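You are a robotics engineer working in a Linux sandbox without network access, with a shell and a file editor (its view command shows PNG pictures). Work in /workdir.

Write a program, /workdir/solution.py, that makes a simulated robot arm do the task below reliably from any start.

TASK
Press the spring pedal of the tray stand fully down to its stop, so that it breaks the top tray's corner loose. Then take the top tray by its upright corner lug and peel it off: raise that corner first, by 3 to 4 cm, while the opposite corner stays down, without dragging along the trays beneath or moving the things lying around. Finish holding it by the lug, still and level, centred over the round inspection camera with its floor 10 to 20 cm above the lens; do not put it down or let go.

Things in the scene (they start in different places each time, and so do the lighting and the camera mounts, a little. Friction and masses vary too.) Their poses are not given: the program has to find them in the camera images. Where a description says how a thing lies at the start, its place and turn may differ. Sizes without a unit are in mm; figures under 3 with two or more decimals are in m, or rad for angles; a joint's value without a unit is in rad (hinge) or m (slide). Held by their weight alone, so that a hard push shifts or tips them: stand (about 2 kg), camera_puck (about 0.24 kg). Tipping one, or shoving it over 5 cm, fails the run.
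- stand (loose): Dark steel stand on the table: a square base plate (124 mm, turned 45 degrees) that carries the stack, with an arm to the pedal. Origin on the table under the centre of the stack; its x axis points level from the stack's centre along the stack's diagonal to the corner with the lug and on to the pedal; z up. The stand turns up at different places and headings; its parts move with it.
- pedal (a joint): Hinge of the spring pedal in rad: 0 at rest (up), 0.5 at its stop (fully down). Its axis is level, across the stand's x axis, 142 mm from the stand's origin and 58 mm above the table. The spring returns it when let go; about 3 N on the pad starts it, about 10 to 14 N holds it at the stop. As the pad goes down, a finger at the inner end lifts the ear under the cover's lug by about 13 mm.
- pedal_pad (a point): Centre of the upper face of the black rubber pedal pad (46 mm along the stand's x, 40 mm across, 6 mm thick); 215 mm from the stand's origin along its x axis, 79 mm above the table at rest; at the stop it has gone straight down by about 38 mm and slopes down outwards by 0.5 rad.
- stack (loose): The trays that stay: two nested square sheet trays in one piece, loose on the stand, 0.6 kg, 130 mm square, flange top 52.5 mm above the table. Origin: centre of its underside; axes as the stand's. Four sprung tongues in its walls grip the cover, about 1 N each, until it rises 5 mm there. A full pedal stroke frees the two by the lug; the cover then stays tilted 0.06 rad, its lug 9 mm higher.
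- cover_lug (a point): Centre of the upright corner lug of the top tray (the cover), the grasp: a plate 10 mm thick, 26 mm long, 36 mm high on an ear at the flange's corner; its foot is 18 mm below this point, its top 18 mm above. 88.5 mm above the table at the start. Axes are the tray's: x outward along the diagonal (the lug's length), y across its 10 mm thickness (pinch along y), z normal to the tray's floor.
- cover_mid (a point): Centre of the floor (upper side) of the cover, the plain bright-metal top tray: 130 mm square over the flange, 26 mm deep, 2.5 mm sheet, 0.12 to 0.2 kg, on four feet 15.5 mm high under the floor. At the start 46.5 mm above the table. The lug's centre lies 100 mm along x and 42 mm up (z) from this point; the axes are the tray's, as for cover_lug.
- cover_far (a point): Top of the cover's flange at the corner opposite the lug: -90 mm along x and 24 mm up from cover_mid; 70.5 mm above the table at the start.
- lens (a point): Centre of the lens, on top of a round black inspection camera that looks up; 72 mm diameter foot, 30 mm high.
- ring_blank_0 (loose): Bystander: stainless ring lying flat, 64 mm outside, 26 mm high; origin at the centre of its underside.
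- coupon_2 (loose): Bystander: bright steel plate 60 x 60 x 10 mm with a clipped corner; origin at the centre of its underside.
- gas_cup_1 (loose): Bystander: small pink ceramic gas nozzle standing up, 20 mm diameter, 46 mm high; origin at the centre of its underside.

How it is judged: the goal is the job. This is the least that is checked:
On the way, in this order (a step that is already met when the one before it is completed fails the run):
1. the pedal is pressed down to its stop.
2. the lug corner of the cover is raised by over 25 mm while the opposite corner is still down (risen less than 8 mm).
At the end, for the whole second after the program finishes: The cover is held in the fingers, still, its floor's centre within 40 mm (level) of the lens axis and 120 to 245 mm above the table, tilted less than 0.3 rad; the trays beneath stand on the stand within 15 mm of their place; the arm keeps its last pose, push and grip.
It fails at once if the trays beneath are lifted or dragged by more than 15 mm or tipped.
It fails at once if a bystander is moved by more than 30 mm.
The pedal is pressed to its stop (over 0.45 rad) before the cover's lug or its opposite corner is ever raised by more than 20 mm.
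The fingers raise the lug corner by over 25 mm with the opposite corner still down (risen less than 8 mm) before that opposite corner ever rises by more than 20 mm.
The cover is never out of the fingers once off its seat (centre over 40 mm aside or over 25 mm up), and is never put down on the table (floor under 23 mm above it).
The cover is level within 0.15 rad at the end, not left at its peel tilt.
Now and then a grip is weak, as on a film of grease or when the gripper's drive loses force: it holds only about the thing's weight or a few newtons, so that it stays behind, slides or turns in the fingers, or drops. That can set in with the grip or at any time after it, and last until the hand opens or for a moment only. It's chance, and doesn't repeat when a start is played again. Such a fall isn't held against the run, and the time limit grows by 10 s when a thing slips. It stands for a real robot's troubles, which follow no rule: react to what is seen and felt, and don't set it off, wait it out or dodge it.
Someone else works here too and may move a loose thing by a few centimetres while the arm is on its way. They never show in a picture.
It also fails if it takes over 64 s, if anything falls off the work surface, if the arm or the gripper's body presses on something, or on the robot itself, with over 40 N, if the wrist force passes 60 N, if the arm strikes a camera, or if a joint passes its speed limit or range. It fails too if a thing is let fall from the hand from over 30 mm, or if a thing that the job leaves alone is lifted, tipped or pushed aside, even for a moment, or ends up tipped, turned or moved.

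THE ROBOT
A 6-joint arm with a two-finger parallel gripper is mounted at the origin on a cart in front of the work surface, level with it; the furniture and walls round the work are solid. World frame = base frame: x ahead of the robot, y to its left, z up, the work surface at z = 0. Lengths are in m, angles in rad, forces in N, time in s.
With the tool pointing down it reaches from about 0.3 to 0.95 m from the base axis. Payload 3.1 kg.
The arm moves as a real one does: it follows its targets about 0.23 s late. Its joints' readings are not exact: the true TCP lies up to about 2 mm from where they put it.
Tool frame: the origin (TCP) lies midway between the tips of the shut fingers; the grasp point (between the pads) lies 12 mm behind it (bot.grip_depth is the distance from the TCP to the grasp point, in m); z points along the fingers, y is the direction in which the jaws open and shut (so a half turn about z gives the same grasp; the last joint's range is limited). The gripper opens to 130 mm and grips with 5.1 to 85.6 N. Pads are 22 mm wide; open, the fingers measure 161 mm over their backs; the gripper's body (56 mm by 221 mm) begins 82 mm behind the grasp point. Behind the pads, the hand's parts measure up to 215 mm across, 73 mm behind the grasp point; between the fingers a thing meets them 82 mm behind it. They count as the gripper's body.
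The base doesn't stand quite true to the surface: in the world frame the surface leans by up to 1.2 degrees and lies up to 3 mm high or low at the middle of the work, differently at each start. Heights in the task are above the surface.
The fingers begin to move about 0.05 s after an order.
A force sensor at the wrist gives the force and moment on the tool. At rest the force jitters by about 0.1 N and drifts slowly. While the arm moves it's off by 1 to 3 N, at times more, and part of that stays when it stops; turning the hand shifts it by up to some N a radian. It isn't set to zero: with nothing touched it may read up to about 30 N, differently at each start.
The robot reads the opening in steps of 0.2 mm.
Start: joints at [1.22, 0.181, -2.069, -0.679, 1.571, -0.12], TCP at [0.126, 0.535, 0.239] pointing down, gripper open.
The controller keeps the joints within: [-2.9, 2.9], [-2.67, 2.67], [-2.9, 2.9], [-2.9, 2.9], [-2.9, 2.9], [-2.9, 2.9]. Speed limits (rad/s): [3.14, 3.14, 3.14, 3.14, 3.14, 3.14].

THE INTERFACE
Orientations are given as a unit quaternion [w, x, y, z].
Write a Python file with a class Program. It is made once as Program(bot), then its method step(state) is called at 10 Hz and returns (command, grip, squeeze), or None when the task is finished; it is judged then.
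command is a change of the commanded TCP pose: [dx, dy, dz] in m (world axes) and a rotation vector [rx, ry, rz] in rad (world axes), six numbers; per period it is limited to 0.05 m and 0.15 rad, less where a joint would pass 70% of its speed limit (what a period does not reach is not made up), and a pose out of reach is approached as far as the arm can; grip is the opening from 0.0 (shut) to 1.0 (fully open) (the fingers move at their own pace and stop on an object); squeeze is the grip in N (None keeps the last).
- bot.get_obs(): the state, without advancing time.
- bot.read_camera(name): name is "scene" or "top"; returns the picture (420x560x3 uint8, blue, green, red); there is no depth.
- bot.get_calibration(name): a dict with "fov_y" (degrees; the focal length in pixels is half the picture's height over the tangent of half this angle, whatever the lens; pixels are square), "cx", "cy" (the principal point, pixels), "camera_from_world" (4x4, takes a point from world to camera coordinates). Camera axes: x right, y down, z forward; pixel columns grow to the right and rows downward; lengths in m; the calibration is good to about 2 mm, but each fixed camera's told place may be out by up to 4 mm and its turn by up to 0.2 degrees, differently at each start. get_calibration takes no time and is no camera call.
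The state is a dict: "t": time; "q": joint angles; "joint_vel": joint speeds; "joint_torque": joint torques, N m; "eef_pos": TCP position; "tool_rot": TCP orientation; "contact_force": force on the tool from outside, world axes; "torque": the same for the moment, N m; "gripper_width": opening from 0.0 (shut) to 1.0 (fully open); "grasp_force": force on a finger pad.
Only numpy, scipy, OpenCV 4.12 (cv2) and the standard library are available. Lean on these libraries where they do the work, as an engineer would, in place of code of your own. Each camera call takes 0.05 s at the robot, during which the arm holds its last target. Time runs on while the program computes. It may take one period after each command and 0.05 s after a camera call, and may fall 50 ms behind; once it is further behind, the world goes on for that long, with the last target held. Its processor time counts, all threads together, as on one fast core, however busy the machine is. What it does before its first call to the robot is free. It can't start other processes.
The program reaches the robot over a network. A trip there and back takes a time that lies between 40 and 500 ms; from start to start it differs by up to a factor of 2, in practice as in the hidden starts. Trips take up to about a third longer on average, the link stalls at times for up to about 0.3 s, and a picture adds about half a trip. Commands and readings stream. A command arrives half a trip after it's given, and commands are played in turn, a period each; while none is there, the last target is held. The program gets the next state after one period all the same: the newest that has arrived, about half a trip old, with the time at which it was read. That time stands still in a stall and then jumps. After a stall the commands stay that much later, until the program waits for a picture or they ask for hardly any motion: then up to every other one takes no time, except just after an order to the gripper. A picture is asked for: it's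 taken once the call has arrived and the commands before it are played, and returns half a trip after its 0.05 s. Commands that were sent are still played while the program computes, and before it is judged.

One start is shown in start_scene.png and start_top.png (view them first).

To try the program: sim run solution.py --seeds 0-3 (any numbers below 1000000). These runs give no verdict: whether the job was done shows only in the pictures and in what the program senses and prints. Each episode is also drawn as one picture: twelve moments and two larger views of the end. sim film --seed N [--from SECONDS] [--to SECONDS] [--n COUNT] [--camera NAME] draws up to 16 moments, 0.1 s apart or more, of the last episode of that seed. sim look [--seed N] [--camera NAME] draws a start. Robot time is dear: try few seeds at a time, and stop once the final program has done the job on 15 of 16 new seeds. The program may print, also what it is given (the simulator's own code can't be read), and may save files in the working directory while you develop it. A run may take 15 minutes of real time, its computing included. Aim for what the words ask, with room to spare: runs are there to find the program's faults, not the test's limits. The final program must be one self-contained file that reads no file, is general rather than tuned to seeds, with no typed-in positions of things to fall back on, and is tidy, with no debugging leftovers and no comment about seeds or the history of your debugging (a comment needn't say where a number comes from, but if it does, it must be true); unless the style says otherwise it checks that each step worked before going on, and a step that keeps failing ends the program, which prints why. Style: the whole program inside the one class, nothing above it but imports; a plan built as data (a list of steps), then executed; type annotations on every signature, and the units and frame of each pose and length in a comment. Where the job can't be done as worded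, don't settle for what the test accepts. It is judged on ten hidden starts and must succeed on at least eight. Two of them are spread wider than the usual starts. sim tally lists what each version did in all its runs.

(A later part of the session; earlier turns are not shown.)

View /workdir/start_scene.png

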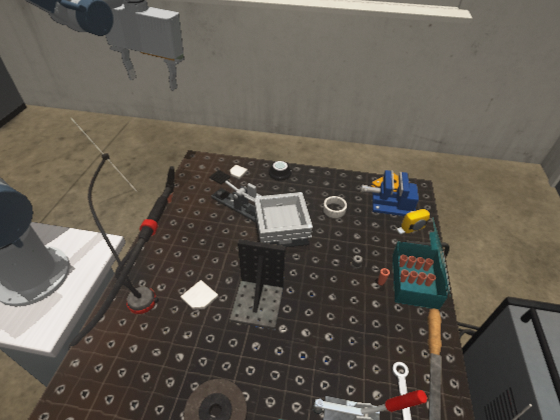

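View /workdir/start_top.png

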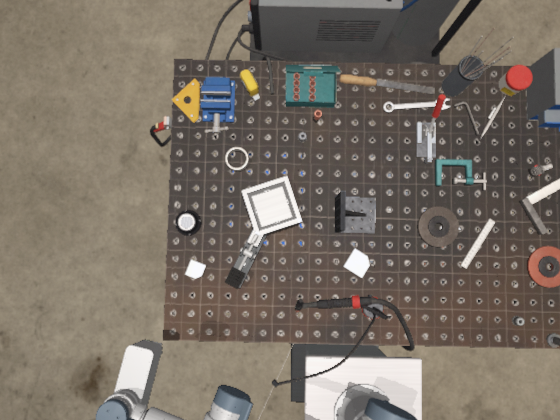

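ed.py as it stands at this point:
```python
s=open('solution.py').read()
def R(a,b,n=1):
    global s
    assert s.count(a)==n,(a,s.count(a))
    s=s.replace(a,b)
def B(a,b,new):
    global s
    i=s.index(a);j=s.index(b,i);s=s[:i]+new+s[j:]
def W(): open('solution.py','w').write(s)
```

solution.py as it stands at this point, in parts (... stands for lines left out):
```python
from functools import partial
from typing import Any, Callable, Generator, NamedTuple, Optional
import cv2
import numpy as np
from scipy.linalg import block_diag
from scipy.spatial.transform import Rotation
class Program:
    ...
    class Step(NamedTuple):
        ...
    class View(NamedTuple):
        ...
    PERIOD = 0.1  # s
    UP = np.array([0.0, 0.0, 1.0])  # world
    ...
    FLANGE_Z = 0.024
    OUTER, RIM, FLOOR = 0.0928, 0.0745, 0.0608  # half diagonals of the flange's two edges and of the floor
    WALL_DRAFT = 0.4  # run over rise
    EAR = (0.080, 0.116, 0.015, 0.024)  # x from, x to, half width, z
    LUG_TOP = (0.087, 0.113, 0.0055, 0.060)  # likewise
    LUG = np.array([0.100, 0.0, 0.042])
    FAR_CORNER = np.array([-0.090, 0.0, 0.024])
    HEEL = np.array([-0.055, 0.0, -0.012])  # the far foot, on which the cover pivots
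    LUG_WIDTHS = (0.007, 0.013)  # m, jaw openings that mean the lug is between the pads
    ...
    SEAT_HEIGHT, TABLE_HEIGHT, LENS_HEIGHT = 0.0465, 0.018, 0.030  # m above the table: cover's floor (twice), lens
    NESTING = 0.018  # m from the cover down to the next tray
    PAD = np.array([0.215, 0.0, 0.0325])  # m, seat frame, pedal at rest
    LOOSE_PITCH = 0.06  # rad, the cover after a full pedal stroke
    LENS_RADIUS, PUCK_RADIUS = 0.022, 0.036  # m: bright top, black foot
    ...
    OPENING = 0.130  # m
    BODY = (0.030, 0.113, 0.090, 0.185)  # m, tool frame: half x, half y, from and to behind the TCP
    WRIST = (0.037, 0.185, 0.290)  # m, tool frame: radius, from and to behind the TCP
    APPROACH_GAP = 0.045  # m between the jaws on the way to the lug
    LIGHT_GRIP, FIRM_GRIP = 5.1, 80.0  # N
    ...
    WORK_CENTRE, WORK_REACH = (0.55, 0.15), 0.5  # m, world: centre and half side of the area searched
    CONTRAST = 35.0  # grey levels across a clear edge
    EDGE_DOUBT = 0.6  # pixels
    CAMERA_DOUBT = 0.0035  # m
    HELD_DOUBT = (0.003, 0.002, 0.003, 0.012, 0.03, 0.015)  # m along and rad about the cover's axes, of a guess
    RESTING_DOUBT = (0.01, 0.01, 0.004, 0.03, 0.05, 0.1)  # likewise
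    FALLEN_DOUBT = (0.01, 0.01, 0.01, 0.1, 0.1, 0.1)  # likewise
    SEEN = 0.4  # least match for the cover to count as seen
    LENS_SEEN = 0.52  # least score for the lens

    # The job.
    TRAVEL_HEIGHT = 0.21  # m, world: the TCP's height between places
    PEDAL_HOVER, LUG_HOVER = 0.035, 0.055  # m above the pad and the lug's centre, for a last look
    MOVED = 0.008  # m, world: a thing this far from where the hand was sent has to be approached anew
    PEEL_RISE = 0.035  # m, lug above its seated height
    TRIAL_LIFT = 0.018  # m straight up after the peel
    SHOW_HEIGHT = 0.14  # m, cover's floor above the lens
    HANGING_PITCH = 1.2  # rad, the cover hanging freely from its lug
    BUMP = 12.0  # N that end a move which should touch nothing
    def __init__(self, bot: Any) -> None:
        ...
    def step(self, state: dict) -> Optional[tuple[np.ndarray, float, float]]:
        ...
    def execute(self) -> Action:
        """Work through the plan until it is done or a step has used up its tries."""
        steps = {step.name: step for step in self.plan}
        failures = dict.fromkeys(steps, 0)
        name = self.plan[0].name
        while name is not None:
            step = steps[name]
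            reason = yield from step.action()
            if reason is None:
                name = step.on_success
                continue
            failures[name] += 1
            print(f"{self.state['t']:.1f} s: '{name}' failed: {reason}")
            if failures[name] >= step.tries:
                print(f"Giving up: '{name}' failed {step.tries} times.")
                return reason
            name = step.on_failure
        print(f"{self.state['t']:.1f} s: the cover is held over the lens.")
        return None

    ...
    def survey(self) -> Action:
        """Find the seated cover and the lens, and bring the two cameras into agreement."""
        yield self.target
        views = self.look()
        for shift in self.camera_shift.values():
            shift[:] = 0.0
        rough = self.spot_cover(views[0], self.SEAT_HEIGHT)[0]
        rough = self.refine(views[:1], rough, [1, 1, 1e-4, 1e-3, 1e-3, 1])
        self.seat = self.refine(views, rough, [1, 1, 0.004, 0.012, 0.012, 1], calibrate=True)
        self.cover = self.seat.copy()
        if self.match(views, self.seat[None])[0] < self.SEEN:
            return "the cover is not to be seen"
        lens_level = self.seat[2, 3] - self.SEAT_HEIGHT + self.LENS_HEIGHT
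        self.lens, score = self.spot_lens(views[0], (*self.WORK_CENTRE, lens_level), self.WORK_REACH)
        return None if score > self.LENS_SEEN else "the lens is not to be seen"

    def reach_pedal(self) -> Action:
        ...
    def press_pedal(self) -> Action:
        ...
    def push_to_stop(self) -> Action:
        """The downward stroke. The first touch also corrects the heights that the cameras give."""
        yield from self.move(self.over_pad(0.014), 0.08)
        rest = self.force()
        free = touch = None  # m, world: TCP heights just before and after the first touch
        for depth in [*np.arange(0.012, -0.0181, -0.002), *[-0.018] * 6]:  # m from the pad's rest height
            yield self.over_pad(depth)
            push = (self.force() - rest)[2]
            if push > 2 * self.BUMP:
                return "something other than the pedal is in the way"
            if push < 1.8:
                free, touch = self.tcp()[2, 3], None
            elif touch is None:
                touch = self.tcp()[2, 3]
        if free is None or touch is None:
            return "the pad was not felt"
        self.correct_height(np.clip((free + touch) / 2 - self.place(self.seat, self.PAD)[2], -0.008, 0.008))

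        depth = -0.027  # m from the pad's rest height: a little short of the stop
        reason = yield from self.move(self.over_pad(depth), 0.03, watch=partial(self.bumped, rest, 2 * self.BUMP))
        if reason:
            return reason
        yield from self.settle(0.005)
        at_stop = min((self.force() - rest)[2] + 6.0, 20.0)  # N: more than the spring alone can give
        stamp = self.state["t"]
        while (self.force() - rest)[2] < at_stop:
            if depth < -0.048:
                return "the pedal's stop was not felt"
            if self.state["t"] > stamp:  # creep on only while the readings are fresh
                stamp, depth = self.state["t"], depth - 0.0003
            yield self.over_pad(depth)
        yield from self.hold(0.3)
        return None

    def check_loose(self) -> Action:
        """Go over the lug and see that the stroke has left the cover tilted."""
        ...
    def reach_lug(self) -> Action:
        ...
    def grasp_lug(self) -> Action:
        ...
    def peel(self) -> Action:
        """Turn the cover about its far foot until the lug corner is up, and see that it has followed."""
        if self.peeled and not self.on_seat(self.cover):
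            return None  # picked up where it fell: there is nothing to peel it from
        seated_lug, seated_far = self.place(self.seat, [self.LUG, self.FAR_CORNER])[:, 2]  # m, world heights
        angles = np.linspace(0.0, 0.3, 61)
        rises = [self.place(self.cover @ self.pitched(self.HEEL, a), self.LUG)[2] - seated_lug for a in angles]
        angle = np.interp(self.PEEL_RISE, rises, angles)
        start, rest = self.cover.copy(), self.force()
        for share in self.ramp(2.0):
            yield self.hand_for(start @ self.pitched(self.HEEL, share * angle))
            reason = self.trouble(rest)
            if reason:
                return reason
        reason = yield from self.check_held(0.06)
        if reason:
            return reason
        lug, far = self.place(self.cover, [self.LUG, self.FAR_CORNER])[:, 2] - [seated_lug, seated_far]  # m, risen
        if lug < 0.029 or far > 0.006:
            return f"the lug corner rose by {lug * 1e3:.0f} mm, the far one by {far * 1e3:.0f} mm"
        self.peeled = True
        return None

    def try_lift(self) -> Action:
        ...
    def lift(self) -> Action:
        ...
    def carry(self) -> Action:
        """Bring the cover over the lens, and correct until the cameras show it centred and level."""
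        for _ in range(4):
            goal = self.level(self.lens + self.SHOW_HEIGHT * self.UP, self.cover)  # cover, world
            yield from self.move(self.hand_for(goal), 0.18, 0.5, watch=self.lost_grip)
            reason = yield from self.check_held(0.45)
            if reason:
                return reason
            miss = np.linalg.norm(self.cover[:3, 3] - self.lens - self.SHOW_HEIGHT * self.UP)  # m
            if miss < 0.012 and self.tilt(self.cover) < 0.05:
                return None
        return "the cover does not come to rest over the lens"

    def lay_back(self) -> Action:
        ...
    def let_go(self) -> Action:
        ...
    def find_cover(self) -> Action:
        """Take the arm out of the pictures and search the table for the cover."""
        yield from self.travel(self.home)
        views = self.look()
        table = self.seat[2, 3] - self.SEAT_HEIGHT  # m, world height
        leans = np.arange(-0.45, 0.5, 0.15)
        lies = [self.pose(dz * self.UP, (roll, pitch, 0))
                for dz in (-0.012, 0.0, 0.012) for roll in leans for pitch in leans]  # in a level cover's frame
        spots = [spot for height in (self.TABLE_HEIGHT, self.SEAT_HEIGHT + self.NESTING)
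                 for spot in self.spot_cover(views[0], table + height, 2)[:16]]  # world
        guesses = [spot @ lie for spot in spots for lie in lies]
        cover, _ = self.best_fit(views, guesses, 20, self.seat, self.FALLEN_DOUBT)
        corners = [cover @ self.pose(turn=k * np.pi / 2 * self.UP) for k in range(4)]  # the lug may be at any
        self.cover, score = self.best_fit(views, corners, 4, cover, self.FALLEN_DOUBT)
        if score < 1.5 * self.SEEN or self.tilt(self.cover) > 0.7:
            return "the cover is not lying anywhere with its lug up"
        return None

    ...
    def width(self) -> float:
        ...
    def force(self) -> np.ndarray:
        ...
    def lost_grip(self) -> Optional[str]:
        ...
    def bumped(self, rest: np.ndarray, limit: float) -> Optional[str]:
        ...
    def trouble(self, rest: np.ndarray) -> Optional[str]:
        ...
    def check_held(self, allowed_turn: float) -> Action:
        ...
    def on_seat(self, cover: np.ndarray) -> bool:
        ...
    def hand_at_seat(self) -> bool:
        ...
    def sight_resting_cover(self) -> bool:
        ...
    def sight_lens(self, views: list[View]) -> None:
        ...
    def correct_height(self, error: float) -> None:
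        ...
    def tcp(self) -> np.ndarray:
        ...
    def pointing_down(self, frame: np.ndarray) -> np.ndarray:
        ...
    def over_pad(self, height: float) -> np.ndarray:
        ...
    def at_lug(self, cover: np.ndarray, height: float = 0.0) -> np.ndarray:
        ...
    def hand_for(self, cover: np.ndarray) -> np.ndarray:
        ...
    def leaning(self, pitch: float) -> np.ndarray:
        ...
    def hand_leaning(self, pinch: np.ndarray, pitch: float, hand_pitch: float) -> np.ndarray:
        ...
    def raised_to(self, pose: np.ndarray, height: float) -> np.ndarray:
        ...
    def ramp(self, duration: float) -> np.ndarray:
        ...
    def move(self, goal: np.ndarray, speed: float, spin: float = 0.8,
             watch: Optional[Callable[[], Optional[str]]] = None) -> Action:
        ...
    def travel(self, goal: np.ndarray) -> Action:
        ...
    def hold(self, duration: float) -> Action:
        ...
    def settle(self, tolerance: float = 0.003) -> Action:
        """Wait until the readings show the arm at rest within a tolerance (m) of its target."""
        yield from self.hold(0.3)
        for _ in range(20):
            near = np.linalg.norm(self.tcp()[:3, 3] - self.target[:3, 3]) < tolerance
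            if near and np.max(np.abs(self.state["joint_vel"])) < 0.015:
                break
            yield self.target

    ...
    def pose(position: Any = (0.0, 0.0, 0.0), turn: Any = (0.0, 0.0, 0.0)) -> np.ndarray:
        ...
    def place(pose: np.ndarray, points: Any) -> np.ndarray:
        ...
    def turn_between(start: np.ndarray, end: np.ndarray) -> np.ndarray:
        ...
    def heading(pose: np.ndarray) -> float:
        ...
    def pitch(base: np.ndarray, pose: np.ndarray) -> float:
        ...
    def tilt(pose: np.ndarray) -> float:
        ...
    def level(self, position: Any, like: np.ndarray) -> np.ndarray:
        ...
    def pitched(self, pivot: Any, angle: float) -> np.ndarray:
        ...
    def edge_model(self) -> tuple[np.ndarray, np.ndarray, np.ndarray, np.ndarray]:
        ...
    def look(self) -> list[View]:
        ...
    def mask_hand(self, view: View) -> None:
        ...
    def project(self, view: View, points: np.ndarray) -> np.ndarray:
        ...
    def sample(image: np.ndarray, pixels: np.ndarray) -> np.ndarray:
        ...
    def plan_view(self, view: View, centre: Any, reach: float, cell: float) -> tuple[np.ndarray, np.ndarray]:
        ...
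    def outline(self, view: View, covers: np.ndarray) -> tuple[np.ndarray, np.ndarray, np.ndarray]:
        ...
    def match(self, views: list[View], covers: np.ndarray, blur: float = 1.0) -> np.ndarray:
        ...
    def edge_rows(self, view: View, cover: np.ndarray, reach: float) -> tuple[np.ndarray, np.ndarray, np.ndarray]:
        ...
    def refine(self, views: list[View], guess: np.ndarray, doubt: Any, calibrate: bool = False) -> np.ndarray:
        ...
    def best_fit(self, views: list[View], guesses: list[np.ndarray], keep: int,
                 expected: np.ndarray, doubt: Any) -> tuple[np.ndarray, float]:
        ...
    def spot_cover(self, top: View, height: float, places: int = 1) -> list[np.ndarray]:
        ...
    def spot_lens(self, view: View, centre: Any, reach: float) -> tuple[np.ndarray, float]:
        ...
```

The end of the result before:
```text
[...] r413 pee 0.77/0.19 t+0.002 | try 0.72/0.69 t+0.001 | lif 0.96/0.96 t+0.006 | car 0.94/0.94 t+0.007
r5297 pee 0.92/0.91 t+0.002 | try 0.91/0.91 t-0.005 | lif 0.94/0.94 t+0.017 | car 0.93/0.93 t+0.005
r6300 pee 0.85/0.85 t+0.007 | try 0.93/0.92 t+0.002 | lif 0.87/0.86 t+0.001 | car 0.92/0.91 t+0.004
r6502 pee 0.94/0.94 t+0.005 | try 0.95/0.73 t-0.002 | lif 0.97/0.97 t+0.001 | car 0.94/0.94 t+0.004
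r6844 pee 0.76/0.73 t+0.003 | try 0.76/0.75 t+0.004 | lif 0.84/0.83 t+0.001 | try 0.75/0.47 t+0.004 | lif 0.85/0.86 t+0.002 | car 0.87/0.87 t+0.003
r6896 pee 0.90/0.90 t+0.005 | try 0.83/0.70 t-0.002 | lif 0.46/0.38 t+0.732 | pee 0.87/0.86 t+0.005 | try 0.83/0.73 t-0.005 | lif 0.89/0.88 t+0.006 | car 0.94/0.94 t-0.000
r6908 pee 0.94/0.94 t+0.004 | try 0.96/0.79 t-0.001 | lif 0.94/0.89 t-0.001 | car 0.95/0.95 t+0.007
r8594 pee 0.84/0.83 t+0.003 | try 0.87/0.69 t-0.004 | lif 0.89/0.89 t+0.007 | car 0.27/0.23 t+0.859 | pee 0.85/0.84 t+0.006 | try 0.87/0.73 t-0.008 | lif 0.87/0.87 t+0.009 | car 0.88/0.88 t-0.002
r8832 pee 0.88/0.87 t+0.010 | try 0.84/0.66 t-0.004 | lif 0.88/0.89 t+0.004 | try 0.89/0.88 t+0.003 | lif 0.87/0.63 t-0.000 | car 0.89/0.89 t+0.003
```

```bash
cd /workdir; python - <<'E'
from ed import *
R('    SEEN = 0.4  # least match for the cover to count as seen','    SEEN, SEEN_WELL = 0.3, 0.55  # least match for the cover: in the hand\'s shadow, and with the arm away')
R('self.seat[None])[0] < self.SEEN:','self.seat[None])[0] < self.SEEN_WELL:')
R('1.5 * self.SEEN','self.SEEN_WELL')
R('''        self.peeled = True
''','''        print(f"Peeled: the lug corner rose by {lug * 1e3:.0f} mm, the far one by {far * 1e3:.0f} mm.")
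        self.peeled = True
''')
R('''self.tilt(self.cover) < 0.05:
''','''self.tilt(self.cover) < 0.05:
                print(f"Holding the cover {(self.cover[2, 3] - self.lens[2]) * 1e3:.0f} mm over the lens, "
                      f"{miss * 1e3:.0f} mm from the aim, tilted {self.tilt(self.cover):.3f} rad.")
''')
R('''        print(f"{self.state['t']:.1f} s: the cover is held over the lens.")
''','')
R('''        yield from self.hold(0.3)
        return None

    def check_loose''','''        yield from self.hold(0.3)
        print(f"Pedal at its stop, with {(self.force() - rest)[2]:.0f} N on the pad.")
        return None

    def check_loose''')
R('lug < 0.029','lug < 0.028')
W()
E
awk 'length>120{print NR": "length}' solution.py; cat solution.py | sed -n 1,470p
```

```bash
cd /workdir; sed -n '471,$p' solution.py
```

```text
712: 122
from functools import partial
from typing import Any, Callable, Generator, NamedTuple, Optional

import cv2
import numpy as np
from scipy.linalg import block_diag
from scipy.spatial.transform import Rotation


class Program:
    """Press the stand's pedal, peel the cover off by its lug and hold it over the inspection camera.

    Units throughout, also of bare numbers: m, rad, N, s. Poses are 4x4 matrices. Frames:
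      world  the robot's base, z up;
      cover  origin at the centre of the cover's floor, x towards the lug, z out of the floor;
      seat   the cover frame as it lies nested on the stack (it moves with the stand);
      tool   origin at the TCP, z along the fingers, y across the jaws.
    """

    # An action yields one TCP target (world) per period and returns None, or the reason it failed.
    Action = Generator[np.ndarray, None, Optional[str]]

    class Step(NamedTuple):
        name: str
        action: Callable[[], Generator]
        on_success: Optional[str]  # next step; None ends the job
        on_failure: str
        tries: int

    class View(NamedTuple):
        name: str
        grey: np.ndarray
        clear: np.ndarray  # 1 at pixels that the hand does not cover
        matrix: np.ndarray  # 3x4, world (m) to pixels
        centre: np.ndarray  # m, world

    PERIOD = 0.1  # s
    UP = np.array([0.0, 0.0, 1.0])  # world

    # The cover (m, cover frame).
    FLANGE_Z = 0.024
    OUTER, RIM, FLOOR = 0.0928, 0.0745, 0.0608  # half diagonals of the flange's two edges and of the floor
    WALL_DRAFT = 0.4  # run over rise
    EAR = (0.080, 0.116, 0.015, 0.024)  # x from, x to, half width, z
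    LUG_TOP = (0.087, 0.113, 0.0055, 0.060)  # likewise
    LUG = np.array([0.100, 0.0, 0.042])
    FAR_CORNER = np.array([-0.090, 0.0, 0.024])
    HEEL = np.array([-0.055, 0.0, -0.012])  # the far foot, on which the cover pivots
    LUG_WIDTHS = (0.007, 0.013)  # m, jaw openings that mean the lug is between the pads

    # The stand and the inspection camera.
    SEAT_HEIGHT, TABLE_HEIGHT, LENS_HEIGHT = 0.0465, 0.018, 0.030  # m above the table: cover's floor (twice), lens
    NESTING = 0.018  # m from the cover down to the next tray
    PAD = np.array([0.215, 0.0, 0.0325])  # m, seat frame, pedal at rest
    LOOSE_PITCH = 0.06  # rad, the cover after a full pedal stroke
    LENS_RADIUS, PUCK_RADIUS = 0.022, 0.036  # m: bright top, black foot

    # The hand.
    OPENING = 0.130  # m
    BODY = (0.030, 0.113, 0.090, 0.185)  # m, tool frame: half x, half y, from and to behind the TCP
    WRIST = (0.037, 0.185, 0.290)  # m, tool frame: radius, from and to behind the TCP
    APPROACH_GAP = 0.045  # m between the jaws on the way to the lug
    LIGHT_GRIP, FIRM_GRIP = 5.1, 80.0  # N

    # Vision.
    WORK_CENTRE, WORK_REACH = (0.55, 0.15), 0.5  # m, world: centre and half side of the area searched
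    CONTRAST = 35.0  # grey levels across a clear edge
    EDGE_DOUBT = 0.6  # pixels
    CAMERA_DOUBT = 0.0035  # m
    HELD_DOUBT = (0.003, 0.002, 0.003, 0.012, 0.03, 0.015)  # m along and rad about the cover's axes, of a guess
    RESTING_DOUBT = (0.01, 0.01, 0.004, 0.03, 0.05, 0.1)  # likewise
    FALLEN_DOUBT = (0.01, 0.01, 0.01, 0.1, 0.1, 0.1)  # likewise
    SEEN, SEEN_WELL = 0.3, 0.55  # least match for the cover: in the hand's shadow, and with the arm away
    LENS_SEEN = 0.52  # least score for the lens

    # The job.
    TRAVEL_HEIGHT = 0.21  # m, world: the TCP's height between places
    PEDAL_HOVER, LUG_HOVER = 0.035, 0.055  # m above the pad and the lug's centre, for a last look
    MOVED = 0.008  # m, world: a thing this far from where the hand was sent has to be approached anew
    PEEL_RISE = 0.035  # m, lug above its seated height
    TRIAL_LIFT = 0.018  # m straight up after the peel
    SHOW_HEIGHT = 0.14  # m, cover's floor above the lens
    HANGING_PITCH = 1.2  # rad, the cover hanging freely from its lug
    BUMP = 12.0  # N that end a move which should touch nothing

    def __init__(self, bot: Any) -> None:
        self.bot = bot
        self.edges = self.edge_model()
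        self.camera_shift = {"top": np.zeros(3), "scene": np.zeros(3)}  # m, world
        self.state: dict = {}
        self.target = np.eye(4)  # TCP as commanded, world
        self.home = np.eye(4)  # TCP at the start, world
        self.seat = np.eye(4)  # world
        self.cover = np.eye(4)  # as last seen, world
        self.held = np.eye(4)  # cover in the tool frame, as last seen
        self.grasp = np.eye(4)  # TCP in the cover frame, as grasped
        self.press_yaw = 0.0  # rad, world: the hand's heading on the pedal
        self.lens = np.zeros(3)  # m, world
        self.gap, self.squeeze = self.OPENING, self.LIGHT_GRIP  # m, N
        self.peeled = False
        self.job: Optional[Generator] = None
        self.plan = [
            self.Step("survey", self.survey, "reach pedal", "survey", 3),
            self.Step("reach pedal", self.reach_pedal, "press pedal", "reach pedal", 4),
            self.Step("press pedal", self.press_pedal, "check cover loose", "reach pedal", 3),
            self.Step("check cover loose", self.check_loose, "grasp lug", "reach pedal", 3),
            self.Step("grasp lug", self.grasp_lug, "peel", "let go", 4),
            self.Step("peel", self.peel, "try lift", "lay back", 4),
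            self.Step("try lift", self.try_lift, "lift", "lay back", 4),
            self.Step("lift", self.lift, "carry", "lay back", 3),
            self.Step("carry", self.carry, None, "lay back", 3),
            # Recovery from a missed grasp, a slip or a drop.
            self.Step("lay back", self.lay_back, "let go", "let go", 4),
            self.Step("let go", self.let_go, "reach lug", "find cover", 5),
            self.Step("find cover", self.find_cover, "reach lug", "find cover", 2),
            self.Step("reach lug", self.reach_lug, "grasp lug", "find cover", 3),
        ]

    # ------------------------------------------------------------------ execution

    def step(self, state: dict) -> Optional[tuple[np.ndarray, float, float]]:
        """One control period: the change of the TCP target (m, rad, world), the opening and the squeeze (N)."""
        self.state = state
        if self.job is None:
            self.target, self.home = self.tcp(), self.tcp()
            self.job = self.execute()
        target = next(self.job, None)
        if target is None:
            return None
        command = np.r_[target[:3, 3] - self.target[:3, 3], self.turn_between(self.target, target)]
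        self.target = target.copy()
        return command, self.gap / self.OPENING, self.squeeze

    def execute(self) -> Action:
        """Work through the plan until it is done or a step has used up its tries."""
        steps = {step.name: step for step in self.plan}
        failures = dict.fromkeys(steps, 0)
        name = self.plan[0].name
        while name is not None:
            step = steps[name]
            reason = yield from step.action()
            if reason is None:
                name = step.on_success
                continue
            failures[name] += 1
            print(f"{self.state['t']:.1f} s: '{name}' failed: {reason}")
            if failures[name] >= step.tries:
                print(f"Giving up: '{name}' failed {step.tries} times.")
                return reason
            name = step.on_failure
        return None

    # ------------------------------------------------------------------ steps

    def survey(self) -> Action:
        """Find the seated cover and the lens, and bring the two cameras into agreement."""
        yield self.target
        views = self.look()
        for shift in self.camera_shift.values():
            shift[:] = 0.0
        rough = self.spot_cover(views[0], self.SEAT_HEIGHT)[0]
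        rough = self.refine(views[:1], rough, [1, 1, 1e-4, 1e-3, 1e-3, 1])
        self.seat = self.refine(views, rough, [1, 1, 0.004, 0.012, 0.012, 1], calibrate=True)
        self.cover = self.seat.copy()
        if self.match(views, self.seat[None])[0] < self.SEEN_WELL:
            return "the cover is not to be seen"
        lens_level = self.seat[2, 3] - self.SEAT_HEIGHT + self.LENS_HEIGHT
        self.lens, score = self.spot_lens(views[0], (*self.WORK_CENTRE, lens_level), self.WORK_REACH)
        return None if score > self.LENS_SEEN else "the lens is not to be seen"

    def reach_pedal(self) -> Action:
        """Bring the shut fingers just over the pad, and see that the stand is still there."""
        self.gap, self.squeeze = 0.0, 40.0
        aimed = self.place(self.seat, self.PAD)  # m, world
        # The hand's long body lies about square to the arm, away from the clutter towards the robot's base,
        # but at least 30 degrees off the stand's axis, so that it comes down beside the lug.
        across = (np.arctan2(aimed[1], aimed[0]) + np.radians(100) - self.heading(self.seat)) % np.pi
        self.press_yaw = self.heading(self.seat) + np.clip(across, np.pi / 6, 5 * np.pi / 6) - np.pi / 2
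        yield from self.travel(self.over_pad(self.PEDAL_HOVER))
        yield from self.settle(0.015)
        if not self.sight_resting_cover():
            return "the cover is not to be seen"
        moved = np.linalg.norm(self.place(self.seat, self.PAD) - aimed)  # m
        return f"the stand has moved by {moved * 1e3:.0f} mm" if moved > self.MOVED else None

    def press_pedal(self) -> Action:
        """Push the pad down until the force shows its stop, then let it up."""
        reason = yield from self.push_to_stop()
        yield from self.move(self.over_pad(0.0), 0.08)
        yield from self.move(self.over_pad(0.07), 0.2)
        return reason

    def push_to_stop(self) -> Action:
        """The downward stroke. The first touch also corrects the heights that the cameras give."""
        yield from self.move(self.over_pad(0.014), 0.08)
        rest = self.force()
        free = touch = None  # m, world: TCP heights just before and after the first touch
        for depth in [*np.arange(0.012, -0.0181, -0.002), *[-0.018] * 6]:  # m from the pad's rest height
            yield self.over_pad(depth)
            push = (self.force() - rest)[2]
            if push > 2 * self.BUMP:
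                return "something other than the pedal is in the way"
            if push < 1.8:
                free, touch = self.tcp()[2, 3], None
            elif touch is None:
                touch = self.tcp()[2, 3]
        if free is None or touch is None:
            return "the pad was not felt"
        self.correct_height(np.clip((free + touch) / 2 - self.place(self.seat, self.PAD)[2], -0.008, 0.008))

        depth = -0.027  # m from the pad's rest height: a little short of the stop
        reason = yield from self.move(self.over_pad(depth), 0.03, watch=partial(self.bumped, rest, 2 * self.BUMP))
        if reason:
            return reason
        yield from self.settle(0.005)
        at_stop = min((self.force() - rest)[2] + 6.0, 20.0)  # N: more than the spring alone can give
        stamp = self.state["t"]
        while (self.force() - rest)[2] < at_stop:
            if depth < -0.048:
                return "the pedal's stop was not felt"
            if self.state["t"] > stamp:  # creep on only while the readings are fresh
                stamp, depth = self.state["t"], depth - 0.0003
            yield self.over_pad(depth)
        yield from self.hold(0.3)
        print(f"Pedal at its stop, with {(self.force() - rest)[2]:.0f} N on the pad.")
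        return None

    def check_loose(self) -> Action:
        """Go over the lug and see that the stroke has left the cover tilted."""
        self.cover = self.seat @ self.pitched(self.HEEL, self.LOOSE_PITCH)
        reason = yield from self.reach_lug()
        if reason is None and self.pitch(self.seat, self.cover) < self.LOOSE_PITCH / 2:
            return "the cover's corner has not come loose"
        return reason

    def reach_lug(self) -> Action:
        """Bring the open jaws over the lug, following the cover if it has been moved."""
        self.gap, self.squeeze = self.APPROACH_GAP, 20.0
        for _ in range(3):
            aimed = self.place(self.cover, self.LUG)  # m, world
            yield from self.travel(self.at_lug(self.cover, self.LUG_HOVER))
            yield from self.settle()
            if not self.sight_resting_cover():
                return "the cover is not to be seen"
            if np.linalg.norm(self.place(self.cover, self.LUG) - aimed) < self.MOVED:
                return None
        return "the cover does not stay in one place"

    def grasp_lug(self) -> Action:
        """Go down round the lug, centre the jaws on it with a light grip, then grip firmly."""
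        aimed = self.cover  # world
        reason = yield from self.move(self.at_lug(aimed), 0.06, watch=partial(self.bumped, self.force(), self.BUMP))
        if reason:
            return reason
        yield from self.settle()
        if not self.sight_resting_cover():
            return "the cover is not to be seen"
        if np.linalg.norm(self.place(self.cover, self.LUG) - self.place(aimed, self.LUG)) > self.MOVED:
            return "the lug has moved"
        rest = self.force()
        self.gap, self.squeeze = 0.0, self.LIGHT_GRIP
        for _ in range(20):
            yield self.target
            if self.state["grasp_force"] > 2.0 or self.width() < self.LUG_WIDTHS[0]:
                break
        yield from self.hold(0.2)
        for _ in range(5):
            across = self.target[:3, 1]
            side = (self.force() - rest) @ across
            if abs(side) < 2.0:
                break
            yield self.pose(0.0015 * np.sign(side) * across) @ self.target
            yield from self.hold(0.7)
        self.squeeze = self.FIRM_GRIP
        yield from self.hold(0.6)
        self.grasp = np.linalg.inv(aimed) @ self.at_lug(aimed)
        self.held = np.linalg.inv(self.grasp)
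        self.cover = self.target @ self.held
        return self.lost_grip()

    def peel(self) -> Action:
        """Turn the cover about its far foot until the lug corner is up, and see that it has followed."""
        if self.peeled and not self.on_seat(self.cover):
            return None  # picked up where it fell: there is nothing to peel it from
        seated_lug, seated_far = self.place(self.seat, [self.LUG, self.FAR_CORNER])[:, 2]  # m, world heights
        angles = np.linspace(0.0, 0.3, 61)
        rises = [self.place(self.cover @ self.pitched(self.HEEL, a), self.LUG)[2] - seated_lug for a in angles]
        angle = np.interp(self.PEEL_RISE, rises, angles)
        start, rest = self.cover.copy(), self.force()
        for share in self.ramp(2.0):
            yield self.hand_for(start @ self.pitched(self.HEEL, share * angle))
            reason = self.trouble(rest)
            if reason:
                return reason
        reason = yield from self.check_held(0.06)
        if reason:
            return reason
        lug, far = self.place(self.cover, [self.LUG, self.FAR_CORNER])[:, 2] - [seated_lug, seated_far]  # m, risen
        if lug < 0.028 or far > 0.006:
            return f"the lug corner rose by {lug * 1e3:.0f} mm, the far one by {far * 1e3:.0f} mm"
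        print(f"Peeled: the lug corner rose by {lug * 1e3:.0f} mm, the far one by {far * 1e3:.0f} mm.")
        self.peeled = True
        return None

    def try_lift(self) -> Action:
        """Lift a little, and see that the far corner comes too."""
        raised = self.pose(self.TRIAL_LIFT * self.UP) @ self.target  # TCP, world
        reason = yield from self.move(raised, 0.04, watch=partial(self.trouble, self.force()))
        return reason or (yield from self.check_held(0.05))

    def lift(self) -> Action:
        """Rise clear of the stack and bring the cover level."""
        yield from self.move(self.pose(0.035 * self.UP) @ self.target, 0.1)
        goal = self.level((*self.cover[:2, 3], self.lens[2] + self.SHOW_HEIGHT), self.cover)  # cover, world
        reason = yield from self.move(self.hand_for(goal), 0.12, 0.5, watch=self.lost_grip)
        return reason or (yield from self.check_held(0.45))

    def carry(self) -> Action:
        """Bring the cover over the lens, and correct until the cameras show it centred and level."""
        for _ in range(4):
            goal = self.level(self.lens + self.SHOW_HEIGHT * self.UP, self.cover)  # cover, world
            yield from self.move(self.hand_for(goal), 0.18, 0.5, watch=self.lost_grip)
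            reason = yield from self.check_held(0.45)
            if reason:
                return reason
            miss = np.linalg.norm(self.cover[:3, 3] - self.lens - self.SHOW_HEIGHT * self.UP)  # m
            if miss < 0.012 and self.tilt(self.cover) < 0.05:
                print(f"Holding the cover {(self.cover[2, 3] - self.lens[2]) * 1e3:.0f} mm over the lens, "
                      f"{miss * 1e3:.0f} mm from the aim, tilted {self.tilt(self.cover):.3f} rad.")
                return None
        return "the cover does not come to rest over the lens"

    def lay_back(self) -> Action:
        """Lay a cover that has turned in the fingers back on its seat, far corner first, to grasp it anew."""
        yield from self.settle()
        if self.lost_grip():
            return self.lost_grip()
        cover = self.target @ self.held  # world
        level = self.level(cover[:3, 3], cover)  # world
        pitch, hand_pitch = self.pitch(level, cover), self.pitch(level, self.target @ np.linalg.inv(self.grasp))
        pinch = self.place(np.linalg.inv(self.held), -self.bot.grip_depth * self.UP)  # m, cover frame
        first = self.hand_leaning(pinch, pitch, hand_pitch)  # TCP, world
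        if np.linalg.norm(first[:2, 3] - self.target[:2, 3]) > 0.015:
            above = self.pose(0.04 * self.UP) @ first  # TCP, world
            yield from self.move(self.raised_to(self.target, above[2, 3]), 0.12)
            yield from self.move(above, 0.16, 0.6, watch=self.lost_grip)
            yield from self.settle()
        rest = self.force()
        reason = yield from self.move(first, 0.05, watch=partial(self.trouble, rest))
        self.squeeze = self.LIGHT_GRIP  # lets the lug swivel between the pads
        for share in self.ramp(1.0 + 3.0 * abs(pitch)):
            reason = reason or self.trouble(rest)
            if reason:
                return reason
            angles = (1 - share) * np.array([pitch, hand_pitch]) + share * self.LOOSE_PITCH
            yield self.hand_leaning(pinch, *angles)
        yield from self.settle()
        return None

    def let_go(self) -> Action:
        """Open, back off the lug, and see whether the cover lies on its seat."""
        self.gap, self.squeeze = self.APPROACH_GAP, 20.0
        at_seat = self.hand_at_seat()
        yield from self.hold(0.4)
        yield from self.move(self.target @ self.pose(-self.LUG_HOVER * self.UP), 0.12)
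        if not at_seat:
            return "the cover has left the fingers away from its seat"
        yield from self.settle()
        self.cover = self.leaning(self.LOOSE_PITCH)
        return None if self.sight_resting_cover() and self.on_seat(self.cover) else "the cover is not on its seat"

    def find_cover(self) -> Action:
        """Take the arm out of the pictures and search the table for the cover."""
        yield from self.travel(self.home)
        views = self.look()
        table = self.seat[2, 3] - self.SEAT_HEIGHT  # m, world height
        leans = np.arange(-0.45, 0.5, 0.15)
        lies = [self.pose(dz * self.UP, (roll, pitch, 0))
                for dz in (-0.012, 0.0, 0.012) for roll in leans for pitch in leans]  # in a level cover's frame
        spots = [spot for height in (self.TABLE_HEIGHT, self.SEAT_HEIGHT + self.NESTING)
                 for spot in self.spot_cover(views[0], table + height, 2)[:16]]  # world
        guesses = [spot @ lie for spot in spots for lie in lies]
        cover, _ = self.best_fit(views, guesses, 20, self.seat, self.FALLEN_DOUBT)
        corners = [cover @ self.pose(turn=k * np.pi / 2 * self.UP) for k in range(4)]  # the lug may be at any
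        self.cover, score = self.best_fit(views, corners, 4, cover, self.FALLEN_DOUBT)
        if score < self.SEEN_WELL or self.tilt(self.cover) > 0.7:
            return "the cover is not lying anywhere with its lug up"
        return None

    # ------------------------------------------------------------------ checks

    def width(self) -> float:
        """Opening of the jaws (m)."""
        return self.state["gripper_width"] * self.OPENING

    def force(self) -> np.ndarray:
        """Wrist force (N, world), with its unknown offset."""
        return np.array(self.state["contact_force"])

    def lost_grip(self) -> Optional[str]:
        """A reason if the lug is not between the pads."""
        low, high = self.LUG_WIDTHS
        return None if low < self.width() < high else f"the jaws are {self.width() * 1e3:.1f} mm apart, not on the lug"

    def bumped(self, rest: np.ndarray, limit: float) -> Optional[str]:
        """A reason if the force is further than a limit (N) from its reading at rest (N, world)."""
        push = np.linalg.norm(self.force() - rest)
        return f"the hand met {push:.0f} N" if push > limit else None

    def trouble(self, rest: np.ndarray) -> Optional[str]:
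        """A reason if the lug is lost or the force has left its reading at rest (N, world)."""
        return self.lost_grip() or self.bumped(rest, self.BUMP)

    def check_held(self, allowed_turn: float) -> Action:
        """Stop and see how the cover sits in the hand; it may have turned there by allowed_turn (rad)."""
        yield from self.settle()
        views = self.look()
        if self.lost_grip():
            return self.lost_grip()
        hand = self.tcp()  # world
        expected = hand @ self.held  # cover, world
        slid = [hand @ np.linalg.inv(self.grasp) @ self.pose((dx, 0, dz))
                for dx in (-0.006, 0, 0.006) for dz in (0, -0.006, -0.012)]  # cover, world
        swings = [self.pitched(self.LUG, angle) for angle in np.arange(-0.3, 1.5, 0.05)]
        guesses = [place @ swing for place in slid for swing in swings]
        cover, score = self.best_fit(views, guesses, 5, expected, self.HELD_DOUBT)
        if score < self.SEEN and self.hand_at_seat():
            return "the cover is not to be seen"
        if score < self.SEEN:
            swing = self.HANGING_PITCH - self.pitch(self.level(expected[:3, 3], expected), expected)
            self.held = self.held @ self.pitched(self.LUG, swing)
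            return "the cover's top is not to be seen, so it is taken to hang down from the fingers"
        self.cover, self.held = cover, np.linalg.inv(hand) @ cover
        self.sight_lens(views)
        turned = self.pitch(expected, cover)
        return f"the cover has turned by {turned:.2f} rad in the fingers" if abs(turned) > allowed_turn else None

    def on_seat(self, cover: np.ndarray) -> bool:
        """Whether a cover pose (world) is nested on the stack, with its lug over the pedal's finger."""
        return bool(np.linalg.norm(self.place(cover, self.LUG) - self.place(self.seat, self.LUG)) < 0.02
                    and np.linalg.norm(cover[:3, 3] - self.seat[:3, 3]) < 0.012)

    def hand_at_seat(self) -> bool:
        """Whether the hand is so near the seated lug's place that a held cover is still partly in the stack."""
        return bool(np.linalg.norm(self.target[:3, 3] - self.place(self.seat, self.LUG)) < 0.07)

    def sight_resting_cover(self) -> bool:
        """Find the cover near where it was, with the hand still and free; a seated cover takes the seat along."""
        views = self.look()
        self.target = self.tcp()
        steps = np.arange(-0.054, 0.055, 0.006)  # m, world
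        shifts = [self.pose((dx, dy, 0)) for dx in steps for dy in steps]
        turns = [self.cover @ self.pose(turn=yaw * self.UP) for yaw in (-0.2, -0.1, 0, 0.1, 0.2)]
        guesses = [shift @ turned for shift in shifts for turned in turns]
        cover, score = self.best_fit(views, guesses, 5, self.cover, self.RESTING_DOUBT)
        self.sight_lens(views)
        if score < self.SEEN:
            return False
        if not self.peeled and abs(cover[2, 3] - self.seat[2, 3]) < 0.01:
            self.seat = self.seat @ self.pose(turn=(self.heading(cover) - self.heading(self.seat)) * self.UP)
            self.seat[:2, 3] = cover[:2, 3]
        self.cover = cover
        return True

    def sight_lens(self, views: list[View]) -> None:
        """Follow the inspection camera in the view that shows it best, if any shows it."""
        places, scores = zip(*[self.spot_lens(view, self.lens, 0.06) for view in views])
        if max(scores) > self.LENS_SEEN:
            self.lens = places[np.argmax(scores)]
```

```text
    def correct_height(self, error: float) -> None:
        """Things are higher than the cameras said by error (m, world)."""
        self.seat[2, 3] += error
        self.lens[2] += error
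        for shift in self.camera_shift.values():
            shift[2] -= error

    # ------------------------------------------------------------------ motion

    def tcp(self) -> np.ndarray:
        """Measured TCP pose (world)."""
        return self.pose(self.state["eef_pos"], Rotation.from_quat(np.roll(self.state["tool_rot"], -1)).as_rotvec())

    def pointing_down(self, frame: np.ndarray) -> np.ndarray:
        """TCP pose (world) along a frame's -z with the jaws across its y.

        Of the two ways round, it prefers the tool's x pointing away from the base, which is the middle of the
        last joint's range, and the way the hand is already turned.
        """
        outward = np.r_[frame[:2, 3], 0.0] / np.linalg.norm(frame[:2, 3])
        keeps_x = frame[:3, 0] @ (outward + 0.6 * self.target[:3, 0]) > 0
        return frame @ self.pose(turn=(np.pi, 0.0, 0.0) if keeps_x else (0.0, np.pi, 0.0))

    def over_pad(self, height: float) -> np.ndarray:
        """TCP pose (world) at a height (m) above the pedal pad's resting place."""
        position = self.place(self.seat, self.PAD) + height * self.UP
        return self.pointing_down(self.pose(position, self.press_yaw * self.UP))

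    def at_lug(self, cover: np.ndarray, height: float = 0.0) -> np.ndarray:
        """TCP pose (world) with the pads a height (m, along the cover's z) above the lug's centre."""
        return self.pointing_down(cover @ self.pose(self.LUG + (height - self.bot.grip_depth) * self.UP))

    def hand_for(self, cover: np.ndarray) -> np.ndarray:
        """TCP pose (world) that puts the held cover at a pose (world)."""
        return cover @ np.linalg.inv(self.held)

    def leaning(self, pitch: float) -> np.ndarray:
        """Cover pose (world) at a pitch (rad) on the stack: on its far foot, or if steep on its far corner."""
        cover = self.seat @ self.pitched(self.HEEL, pitch)
        corner = self.place(self.seat, self.FAR_CORNER + [0.003, 0.0, 0.002 - self.NESTING])  # m, world: flange beneath
        cover[:3, 3] += np.interp(pitch, [0.3, 0.6], [0.0, 1.0]) * (corner - self.place(cover, self.FAR_CORNER))
        return cover

    def hand_leaning(self, pinch: np.ndarray, pitch: float, hand_pitch: float) -> np.ndarray:
        """TCP pose (world) at its own pitch (rad), pinching a point (m, cover frame) of the leaning cover."""
        hand = self.leaning(hand_pitch) @ self.grasp
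        hand[:3, 3] = self.place(self.leaning(pitch), pinch) + self.bot.grip_depth * hand[:3, 2]
        return hand

    def raised_to(self, pose: np.ndarray, height: float) -> np.ndarray:
        """A pose (world) moved straight up to a height (m, world), if it is lower."""
        return self.pose(max(height - pose[2, 3], 0.0) * self.UP) @ pose

    def ramp(self, duration: float) -> np.ndarray:
        """Shares of a smooth move from 0 to 1, one per period of a duration (s)."""
        count = int(np.ceil(duration / self.PERIOD))
        return 0.5 - 0.5 * np.cos(np.pi * np.arange(1, count + 1) / count)

    def move(self, goal: np.ndarray, speed: float, spin: float = 0.8,
             watch: Optional[Callable[[], Optional[str]]] = None) -> Action:
        """Straight to a TCP pose (world) at a top speed (m/s) and spin (rad/s), unless watch gives a reason to stop."""
        start = self.target.copy()
        shift, turn = goal[:3, 3] - start[:3, 3], self.turn_between(start, goal)
        for share in self.ramp(np.pi / 2 * max(np.linalg.norm(shift) / speed, np.linalg.norm(turn) / spin, 0.05)):
            target = self.pose(turn=share * turn) @ start
            target[:3, 3] = start[:3, 3] + share * shift
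            yield target
            reason = watch() if watch else None
            if reason:
                return reason
        return None

    def travel(self, goal: np.ndarray) -> Action:
        """Go to a TCP pose (world): up, across and down, unless it is close by."""
        if np.linalg.norm(goal[:2, 3] - self.target[:2, 3]) > 0.06:
            for end, speed in ((self.target, 0.25), (goal, 0.35)):
                yield from self.move(self.raised_to(end, self.TRAVEL_HEIGHT), speed, 1.3)
        return (yield from self.move(goal, 0.22))

    def hold(self, duration: float) -> Action:
        """Keep the target for a duration (s)."""
        for _ in range(round(duration / self.PERIOD)):
            yield self.target

    def settle(self, tolerance: float = 0.003) -> Action:
        """Wait until the readings show the arm at rest within a tolerance (m) of its target."""
        yield from self.hold(0.3)
        for _ in range(20):
            near = np.linalg.norm(self.tcp()[:3, 3] - self.target[:3, 3]) < tolerance
            if near and np.max(np.abs(self.state["joint_vel"])) < 0.015:
                break
            yield self.target

    # ------------------------------------------------------------------ geometry

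    @staticmethod
    def pose(position: Any = (0.0, 0.0, 0.0), turn: Any = (0.0, 0.0, 0.0)) -> np.ndarray:
        """4x4 pose from a position (m) and a rotation vector (rad), both in the parent frame."""
        pose = np.eye(4)
        pose[:3, :3] = Rotation.from_rotvec(turn).as_matrix()
        pose[:3, 3] = position
        return pose

    @staticmethod
    def place(pose: np.ndarray, points: Any) -> np.ndarray:
        """Points (m) of a pose's own frame, in its parent frame."""
        return np.asarray(points) @ pose[:3, :3].T + pose[:3, 3]

    @staticmethod
    def turn_between(start: np.ndarray, end: np.ndarray) -> np.ndarray:
        """Rotation vector (rad, parent axes) that turns one pose into the other."""
        return Rotation.from_matrix(end[:3, :3] @ start[:3, :3].T).as_rotvec()

    @staticmethod
    def heading(pose: np.ndarray) -> float:
        """Direction (rad, world) of a pose's x axis, taken from its y axis, which pitch leaves alone."""
        return float(np.arctan2(-pose[0, 1], pose[1, 1]))

    @staticmethod
    def pitch(base: np.ndarray, pose: np.ndarray) -> float:
        """Angle (rad) by which a pose's x axis is raised from that of a base pose in the same frame."""
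        return float(np.arctan2(pose[:3, 0] @ base[:3, 2], pose[:3, 0] @ base[:3, 0]))

    @staticmethod
    def tilt(pose: np.ndarray) -> float:
        """Angle (rad) between a pose's z axis and the world's."""
        return float(np.arccos(np.clip(pose[2, 2], -1.0, 1.0)))

    def level(self, position: Any, like: np.ndarray) -> np.ndarray:
        """Level pose (world) at a position (m, world) with the heading of another pose (world)."""
        return self.pose(position, self.heading(like) * self.UP)

    def pitched(self, pivot: Any, angle: float) -> np.ndarray:
        """Turn about y through a pivot (m, own frame); a positive angle (rad) raises the +x side."""
        return self.pose(pivot, (0.0, -angle, 0.0)) @ self.pose(-np.asarray(pivot))

    # ------------------------------------------------------------------ vision

    def edge_model(self) -> tuple[np.ndarray, np.ndarray, np.ndarray, np.ndarray]:
        """Points (m, cover frame) on the rims of the cover's bright upward faces.

        With each comes its edge's direction, the direction into the face, and whether it is inside the tray.
        """
        top = self.FLANGE_Z
        edges = []  # start, end, +1 if the face lies left of the edge, inside the tray, number of points
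        ring = np.array([[1, 0], [0, 1], [-1, 0], [0, -1], [1, 0]])
        for half, z, side, inside in ((self.OUTER, top, 1, False), (self.RIM, top, -1, True), (self.FLOOR, 0, 1, True)):
            for i in range(4):
                a, b = np.r_[half * ring[i], z], np.r_[half * ring[i + 1], z]
                first = 0.2 if i == 0 and not inside else 0.05
                last = 0.8 if i == 3 and not inside else 0.95
                edges.append((a + first * (b - a), a + last * (b - a), side, inside, 9 if inside else 14))
        for x0, x1, y, z in (self.EAR, self.LUG_TOP):
            corners = np.array([[x0, -y, z], [x1, -y, z], [x1, y, z], [x0, y, z]])
            edges += [(corners[i], corners[i + 1], 1, False, count) for i, count in enumerate((4, 2, 4))]
        rows = []
        for a, b, side, inside, count in edges:
            along = (b - a) / np.linalg.norm(b - a)
            inward = side * np.cross([0, 0, 1], along)
            rows += [(a + (k + 0.5) / count * (b - a), along, inward, inside) for k in range(count)]
        return tuple(np.array(column) for column in zip(*rows))

    def look(self) -> list[View]:
        """Take the top and the scene picture, and mark where the hand covers them."""
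        pictures = {name: self.bot.read_camera(name) for name in self.camera_shift}
        self.state = self.bot.get_obs()
        views = []
        for name, picture in pictures.items():
            grey = picture.astype(np.float32).mean(axis=2)
            told = self.bot.get_calibration(name)
            focal = grey.shape[0] / 2 / np.tan(np.radians(told["fov_y"]) / 2)  # pixels
            optics = np.array([[focal, 0, told["cx"]], [0, focal, told["cy"]], [0, 0, 1]])
            from_world = np.array(told["camera_from_world"])
            view = self.View(name, grey, np.ones_like(grey), optics @ from_world[:3], np.linalg.inv(from_world)[:3, 3])
            self.mask_hand(view)
            views.append(view)
        return views

    def mask_hand(self, view: View) -> None:
        """Mark the pixels that the gripper's body and the wrist cover."""
        (half_x, half_y, *body_ends), (radius, *wrist_ends) = self.BODY, self.WRIST
        body = [(x, y, -z) for x in (-half_x, half_x) for y in (-half_y, half_y) for z in body_ends]  # m, tool frame
        wrist = [(radius * np.cos(a), radius * np.sin(a), -z) for a in np.arange(12) * np.pi / 6 for z in wrist_ends]
        for part in (body, wrist):
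            corners = self.project(view, self.place(self.tcp(), part))
            cv2.fillConvexPoly(view.clear, cv2.convexHull(corners.round().astype(np.int32)), 0.0)

    def project(self, view: View, points: np.ndarray) -> np.ndarray:
        """Pixels of points (m, world), allowing for the camera's estimated misplacement."""
        rays = (points + self.camera_shift[view.name]) @ view.matrix[:, :3].T + view.matrix[:, 3]
        return rays[..., :2] / rays[..., 2:]

    @staticmethod
    def sample(image: np.ndarray, pixels: np.ndarray) -> np.ndarray:
        """An image's values at a two-dimensional array of pixel positions."""
        return cv2.remap(image, pixels.astype(np.float32), None, cv2.INTER_LINEAR)

    def plan_view(self, view: View, centre: Any, reach: float, cell: float) -> tuple[np.ndarray, np.ndarray]:
        """The picture laid on a level square round a centre (m, world), and each cell's place (m, world)."""
        steps = np.arange(-reach, reach + cell / 2, cell)
        x, y = np.meshgrid(steps, steps)
        grid = np.dstack([x, y, np.zeros_like(x)]) + centre
        return self.sample(view.grey, self.project(view, grid)), grid

    def outline(self, view: View, covers: np.ndarray) -> tuple[np.ndarray, np.ndarray, np.ndarray]:
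        """For N cover poses (world): the edge points' pixels, their normals into the face, and which can be seen."""
        points, along, inward, inside = self.edges
        turn, origin = covers[:, :3, :3], covers[:, None, :3, 3]
        pixels, ahead, within = (self.project(view, p @ turn.transpose(0, 2, 1) + origin)
                                 for p in (points, points + 1e-3 * along, points + 1e-3 * inward))
        normal = (ahead - pixels)[..., ::-1] * [1, -1]
        normal /= np.linalg.norm(normal, axis=2, keepdims=True)
        normal *= np.sign(np.sum(normal * (within - pixels), axis=2, keepdims=True))
        sight = (view.centre - origin) @ turn - points  # m, cover frame
        sight /= np.linalg.norm(sight, axis=2, keepdims=True)
        rise = np.maximum(sight[..., 2], 1e-3)
        at_rim = points[:, :2] + sight[..., :2] * ((self.FLANGE_Z - points[:, 2]) / rise)[..., None]
        to_centre = np.where(points[:, 2:] > 0, -inward, inward)
        wall_shows = np.sum(sight * to_centre, axis=2) + self.WALL_DRAFT * rise > 0.2
        open_sky = np.abs(at_rim).sum(axis=2) < self.RIM + 1e-4
        uncovered = self.sample(view.clear, pixels) > 0.5
        return pixels, normal, uncovered & (rise > 0.15) & (~inside | (wall_shows & open_sky))

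    def match(self, views: list[View], covers: np.ndarray, blur: float = 1.0) -> np.ndarray:
        """How well each of N cover poses (world) fits, up to 1: contrast across its edges, +-blur pixels."""
        total = count = 0.0
        for view in views:
            pixels, normal, seen = self.outline(view, covers)
            step = self.sample(view.grey, pixels + blur * normal) - self.sample(view.grey, pixels - blur * normal)
            total = total + np.sum(np.clip(step / self.CONTRAST, -1, 1) * seen, axis=1)
            count = count + seen.sum(axis=1)
        return total / np.maximum(count, 80)

    def edge_rows(self, view: View, cover: np.ndarray, reach: float) -> tuple[np.ndarray, np.ndarray, np.ndarray]:
        """Find the edges within reach (pixels) of a cover pose (world).

        Returns their offsets (pixels), weights, and slopes per shift (m) and turn (rad) of the cover in world axes.
        """
        pixels, normal, seen = (a[0] for a in self.outline(view, cover[None]))
        offsets = np.arange(-reach - 0.25, reach + 0.3, 0.25)
        line = pixels[:, None] + offsets[:, None] * normal[:, None]
        step = self.sample(view.grey, line + 0.7 * normal[:, None]) - self.sample(view.grey, line - 0.7 * normal[:, None])
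        step = cv2.GaussianBlur(step, (5, 1), 0)
        peaks = (step[:, 1:-1] >= step[:, :-2]) & (step[:, 1:-1] > step[:, 2:])
        strength = np.clip(step[:, 1:-1] / self.CONTRAST, 0, 1) * peaks
        best = np.argmax(strength * np.exp(-0.5 * (offsets[1:-1] / reach) ** 2), axis=1)
        weight = strength[np.arange(len(best)), best] ** 2 * seen
        world = self.place(cover, self.edges[0])
        slope = np.stack([np.sum((self.project(view, world + 1e-4 * axis) - pixels) * normal, axis=1) / 1e-4
                          for axis in np.eye(3)], axis=1)
        return offsets[1:-1][best], weight, np.c_[slope, np.cross(world - cover[:3, 3], slope)]

    def refine(self, views: list[View], guess: np.ndarray, doubt: Any, calibrate: bool = False) -> np.ndarray:
        """Cover pose (world) that fits the edges, from a guess with its doubt (3 x m, 3 x rad, its own axes).

        With calibrate, each camera's misplacement is estimated along with the pose.
        """
        cover = guess.copy()
        doubts = np.r_[doubt, np.full(3 * len(views), self.CAMERA_DOUBT if calibrate else 1e-6)]
        prior = block_diag(guess[:3, :3].T, guess[:3, :3].T, np.eye(3 * len(views))) / doubts[:, None]
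        for reach in (4.0, 3.0, 2.0, 1.5, 1.5, 1.0):
            shifts = [self.camera_shift[view.name] * calibrate for view in views]
            away = np.concatenate([cover[:3, 3] - guess[:3, 3], self.turn_between(guess, cover), *shifts])
            rows, targets = [prior], [-prior @ away]
            for k, view in enumerate(views):
                offset, weight, slope = self.edge_rows(view, cover, reach)
                weight = np.sqrt(weight / (1 + (2 * offset / reach) ** 2)) / self.EDGE_DOUBT
                row = np.zeros((len(offset), len(doubts)))
                row[:, :6], row[:, 6 + 3 * k:9 + 3 * k] = slope, slope[:, :3]
                rows.append(row * weight[:, None])
                targets.append(offset * weight)
            change = np.linalg.lstsq(np.vstack(rows), np.concatenate(targets), rcond=None)[0]
            cover[:3, :3] = Rotation.from_rotvec(change[3:6]).as_matrix() @ cover[:3, :3]
            cover[:3, 3] += change[:3]
            for k, view in enumerate(views):
                self.camera_shift[view.name] += change[6 + 3 * k:9 + 3 * k] * calibrate
        return cover

    def best_fit(self, views: list[View], guesses: list[np.ndarray], keep: int,
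                 expected: np.ndarray, doubt: Any) -> tuple[np.ndarray, float]:
        """Refine the expected pose and the few best guesses (world); return the best cover pose and its match."""
        starts = [expected] + [guesses[i] for i in np.argsort(-self.match(views, np.array(guesses), 2.0))[:keep]]
        fits = np.array([self.refine(views, start, doubt) for start in starts])
        scores = self.match(views, fits)
        centres = self.place(np.linalg.inv(self.seat), fits[:, :3, 3])  # m, seat frame
        tray_beneath = (np.linalg.norm(centres[:, :2], axis=1) < 0.06) & (centres[:, 2] < -0.006)  # it looks alike
        scores[tray_beneath] = 0.0
        best = int(np.argmax(scores)) if scores.max() > scores[0] + 0.04 else 0  # a near tie goes to the expected
        return fits[best], float(scores[best])

    def spot_cover(self, top: View, height: float, places: int = 1) -> list[np.ndarray]:
        """Rough level poses (world) of the cover with its floor at a height (m, world), likeliest first.

        Each heading contributes its best few places.
        """
        cell, half = 0.005, 26  # m, cells
        image, grid = self.plan_view(top, (*self.WORK_CENTRE, height + self.FLANGE_Z), self.WORK_REACH, cell)
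        u, v = np.meshgrid(*[np.arange(-half, half + 1) * cell] * 2)
        found, merits = [], []
        for angle in np.radians(np.arange(0, 360, 7.5)):
            x, y = np.cos(angle) * u + np.sin(angle) * v, np.cos(angle) * v - np.sin(angle) * u
            shape = (np.abs(x) + np.abs(y) < self.OUTER) | ((x > 0) & (x < self.EAR[1]) & (np.abs(y) < self.EAR[2]))
            scores = cv2.matchTemplate(image, shape.astype(np.float32), cv2.TM_CCOEFF_NORMED)
            for _ in range(places):
                _, score, _, (i, j) = cv2.minMaxLoc(scores)
                found.append(self.pose(grid[j + half, i + half] - self.FLANGE_Z * self.UP, angle * self.UP))
                merits.append(score)
                cv2.circle(scores, (i, j), 8, -1.0, -1)
        return [found[i] for i in np.argsort(merits)[::-1]]

    def spot_lens(self, view: View, centre: Any, reach: float) -> tuple[np.ndarray, float]:
        """The lens (m, world) within reach (m) of a centre (m, world), and its score: a bright disc on a black foot."""
        cell, half = 0.002, 20  # m, cells
        image, grid = self.plan_view(view, centre, reach + half * cell, cell)
        radius = np.hypot(*np.meshgrid(*[np.arange(-half, half + 1) * cell] * 2))
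        shape = np.where(radius < self.LENS_RADIUS, 1.0, np.where(radius < self.PUCK_RADIUS, -0.6, 0.0))
        scores = cv2.matchTemplate(np.log(image + 10), shape.astype(np.float32), cv2.TM_CCOEFF_NORMED)
        _, score, _, (i, j) = cv2.minMaxLoc(scores)
        return grid[j + half, i + half], score
```

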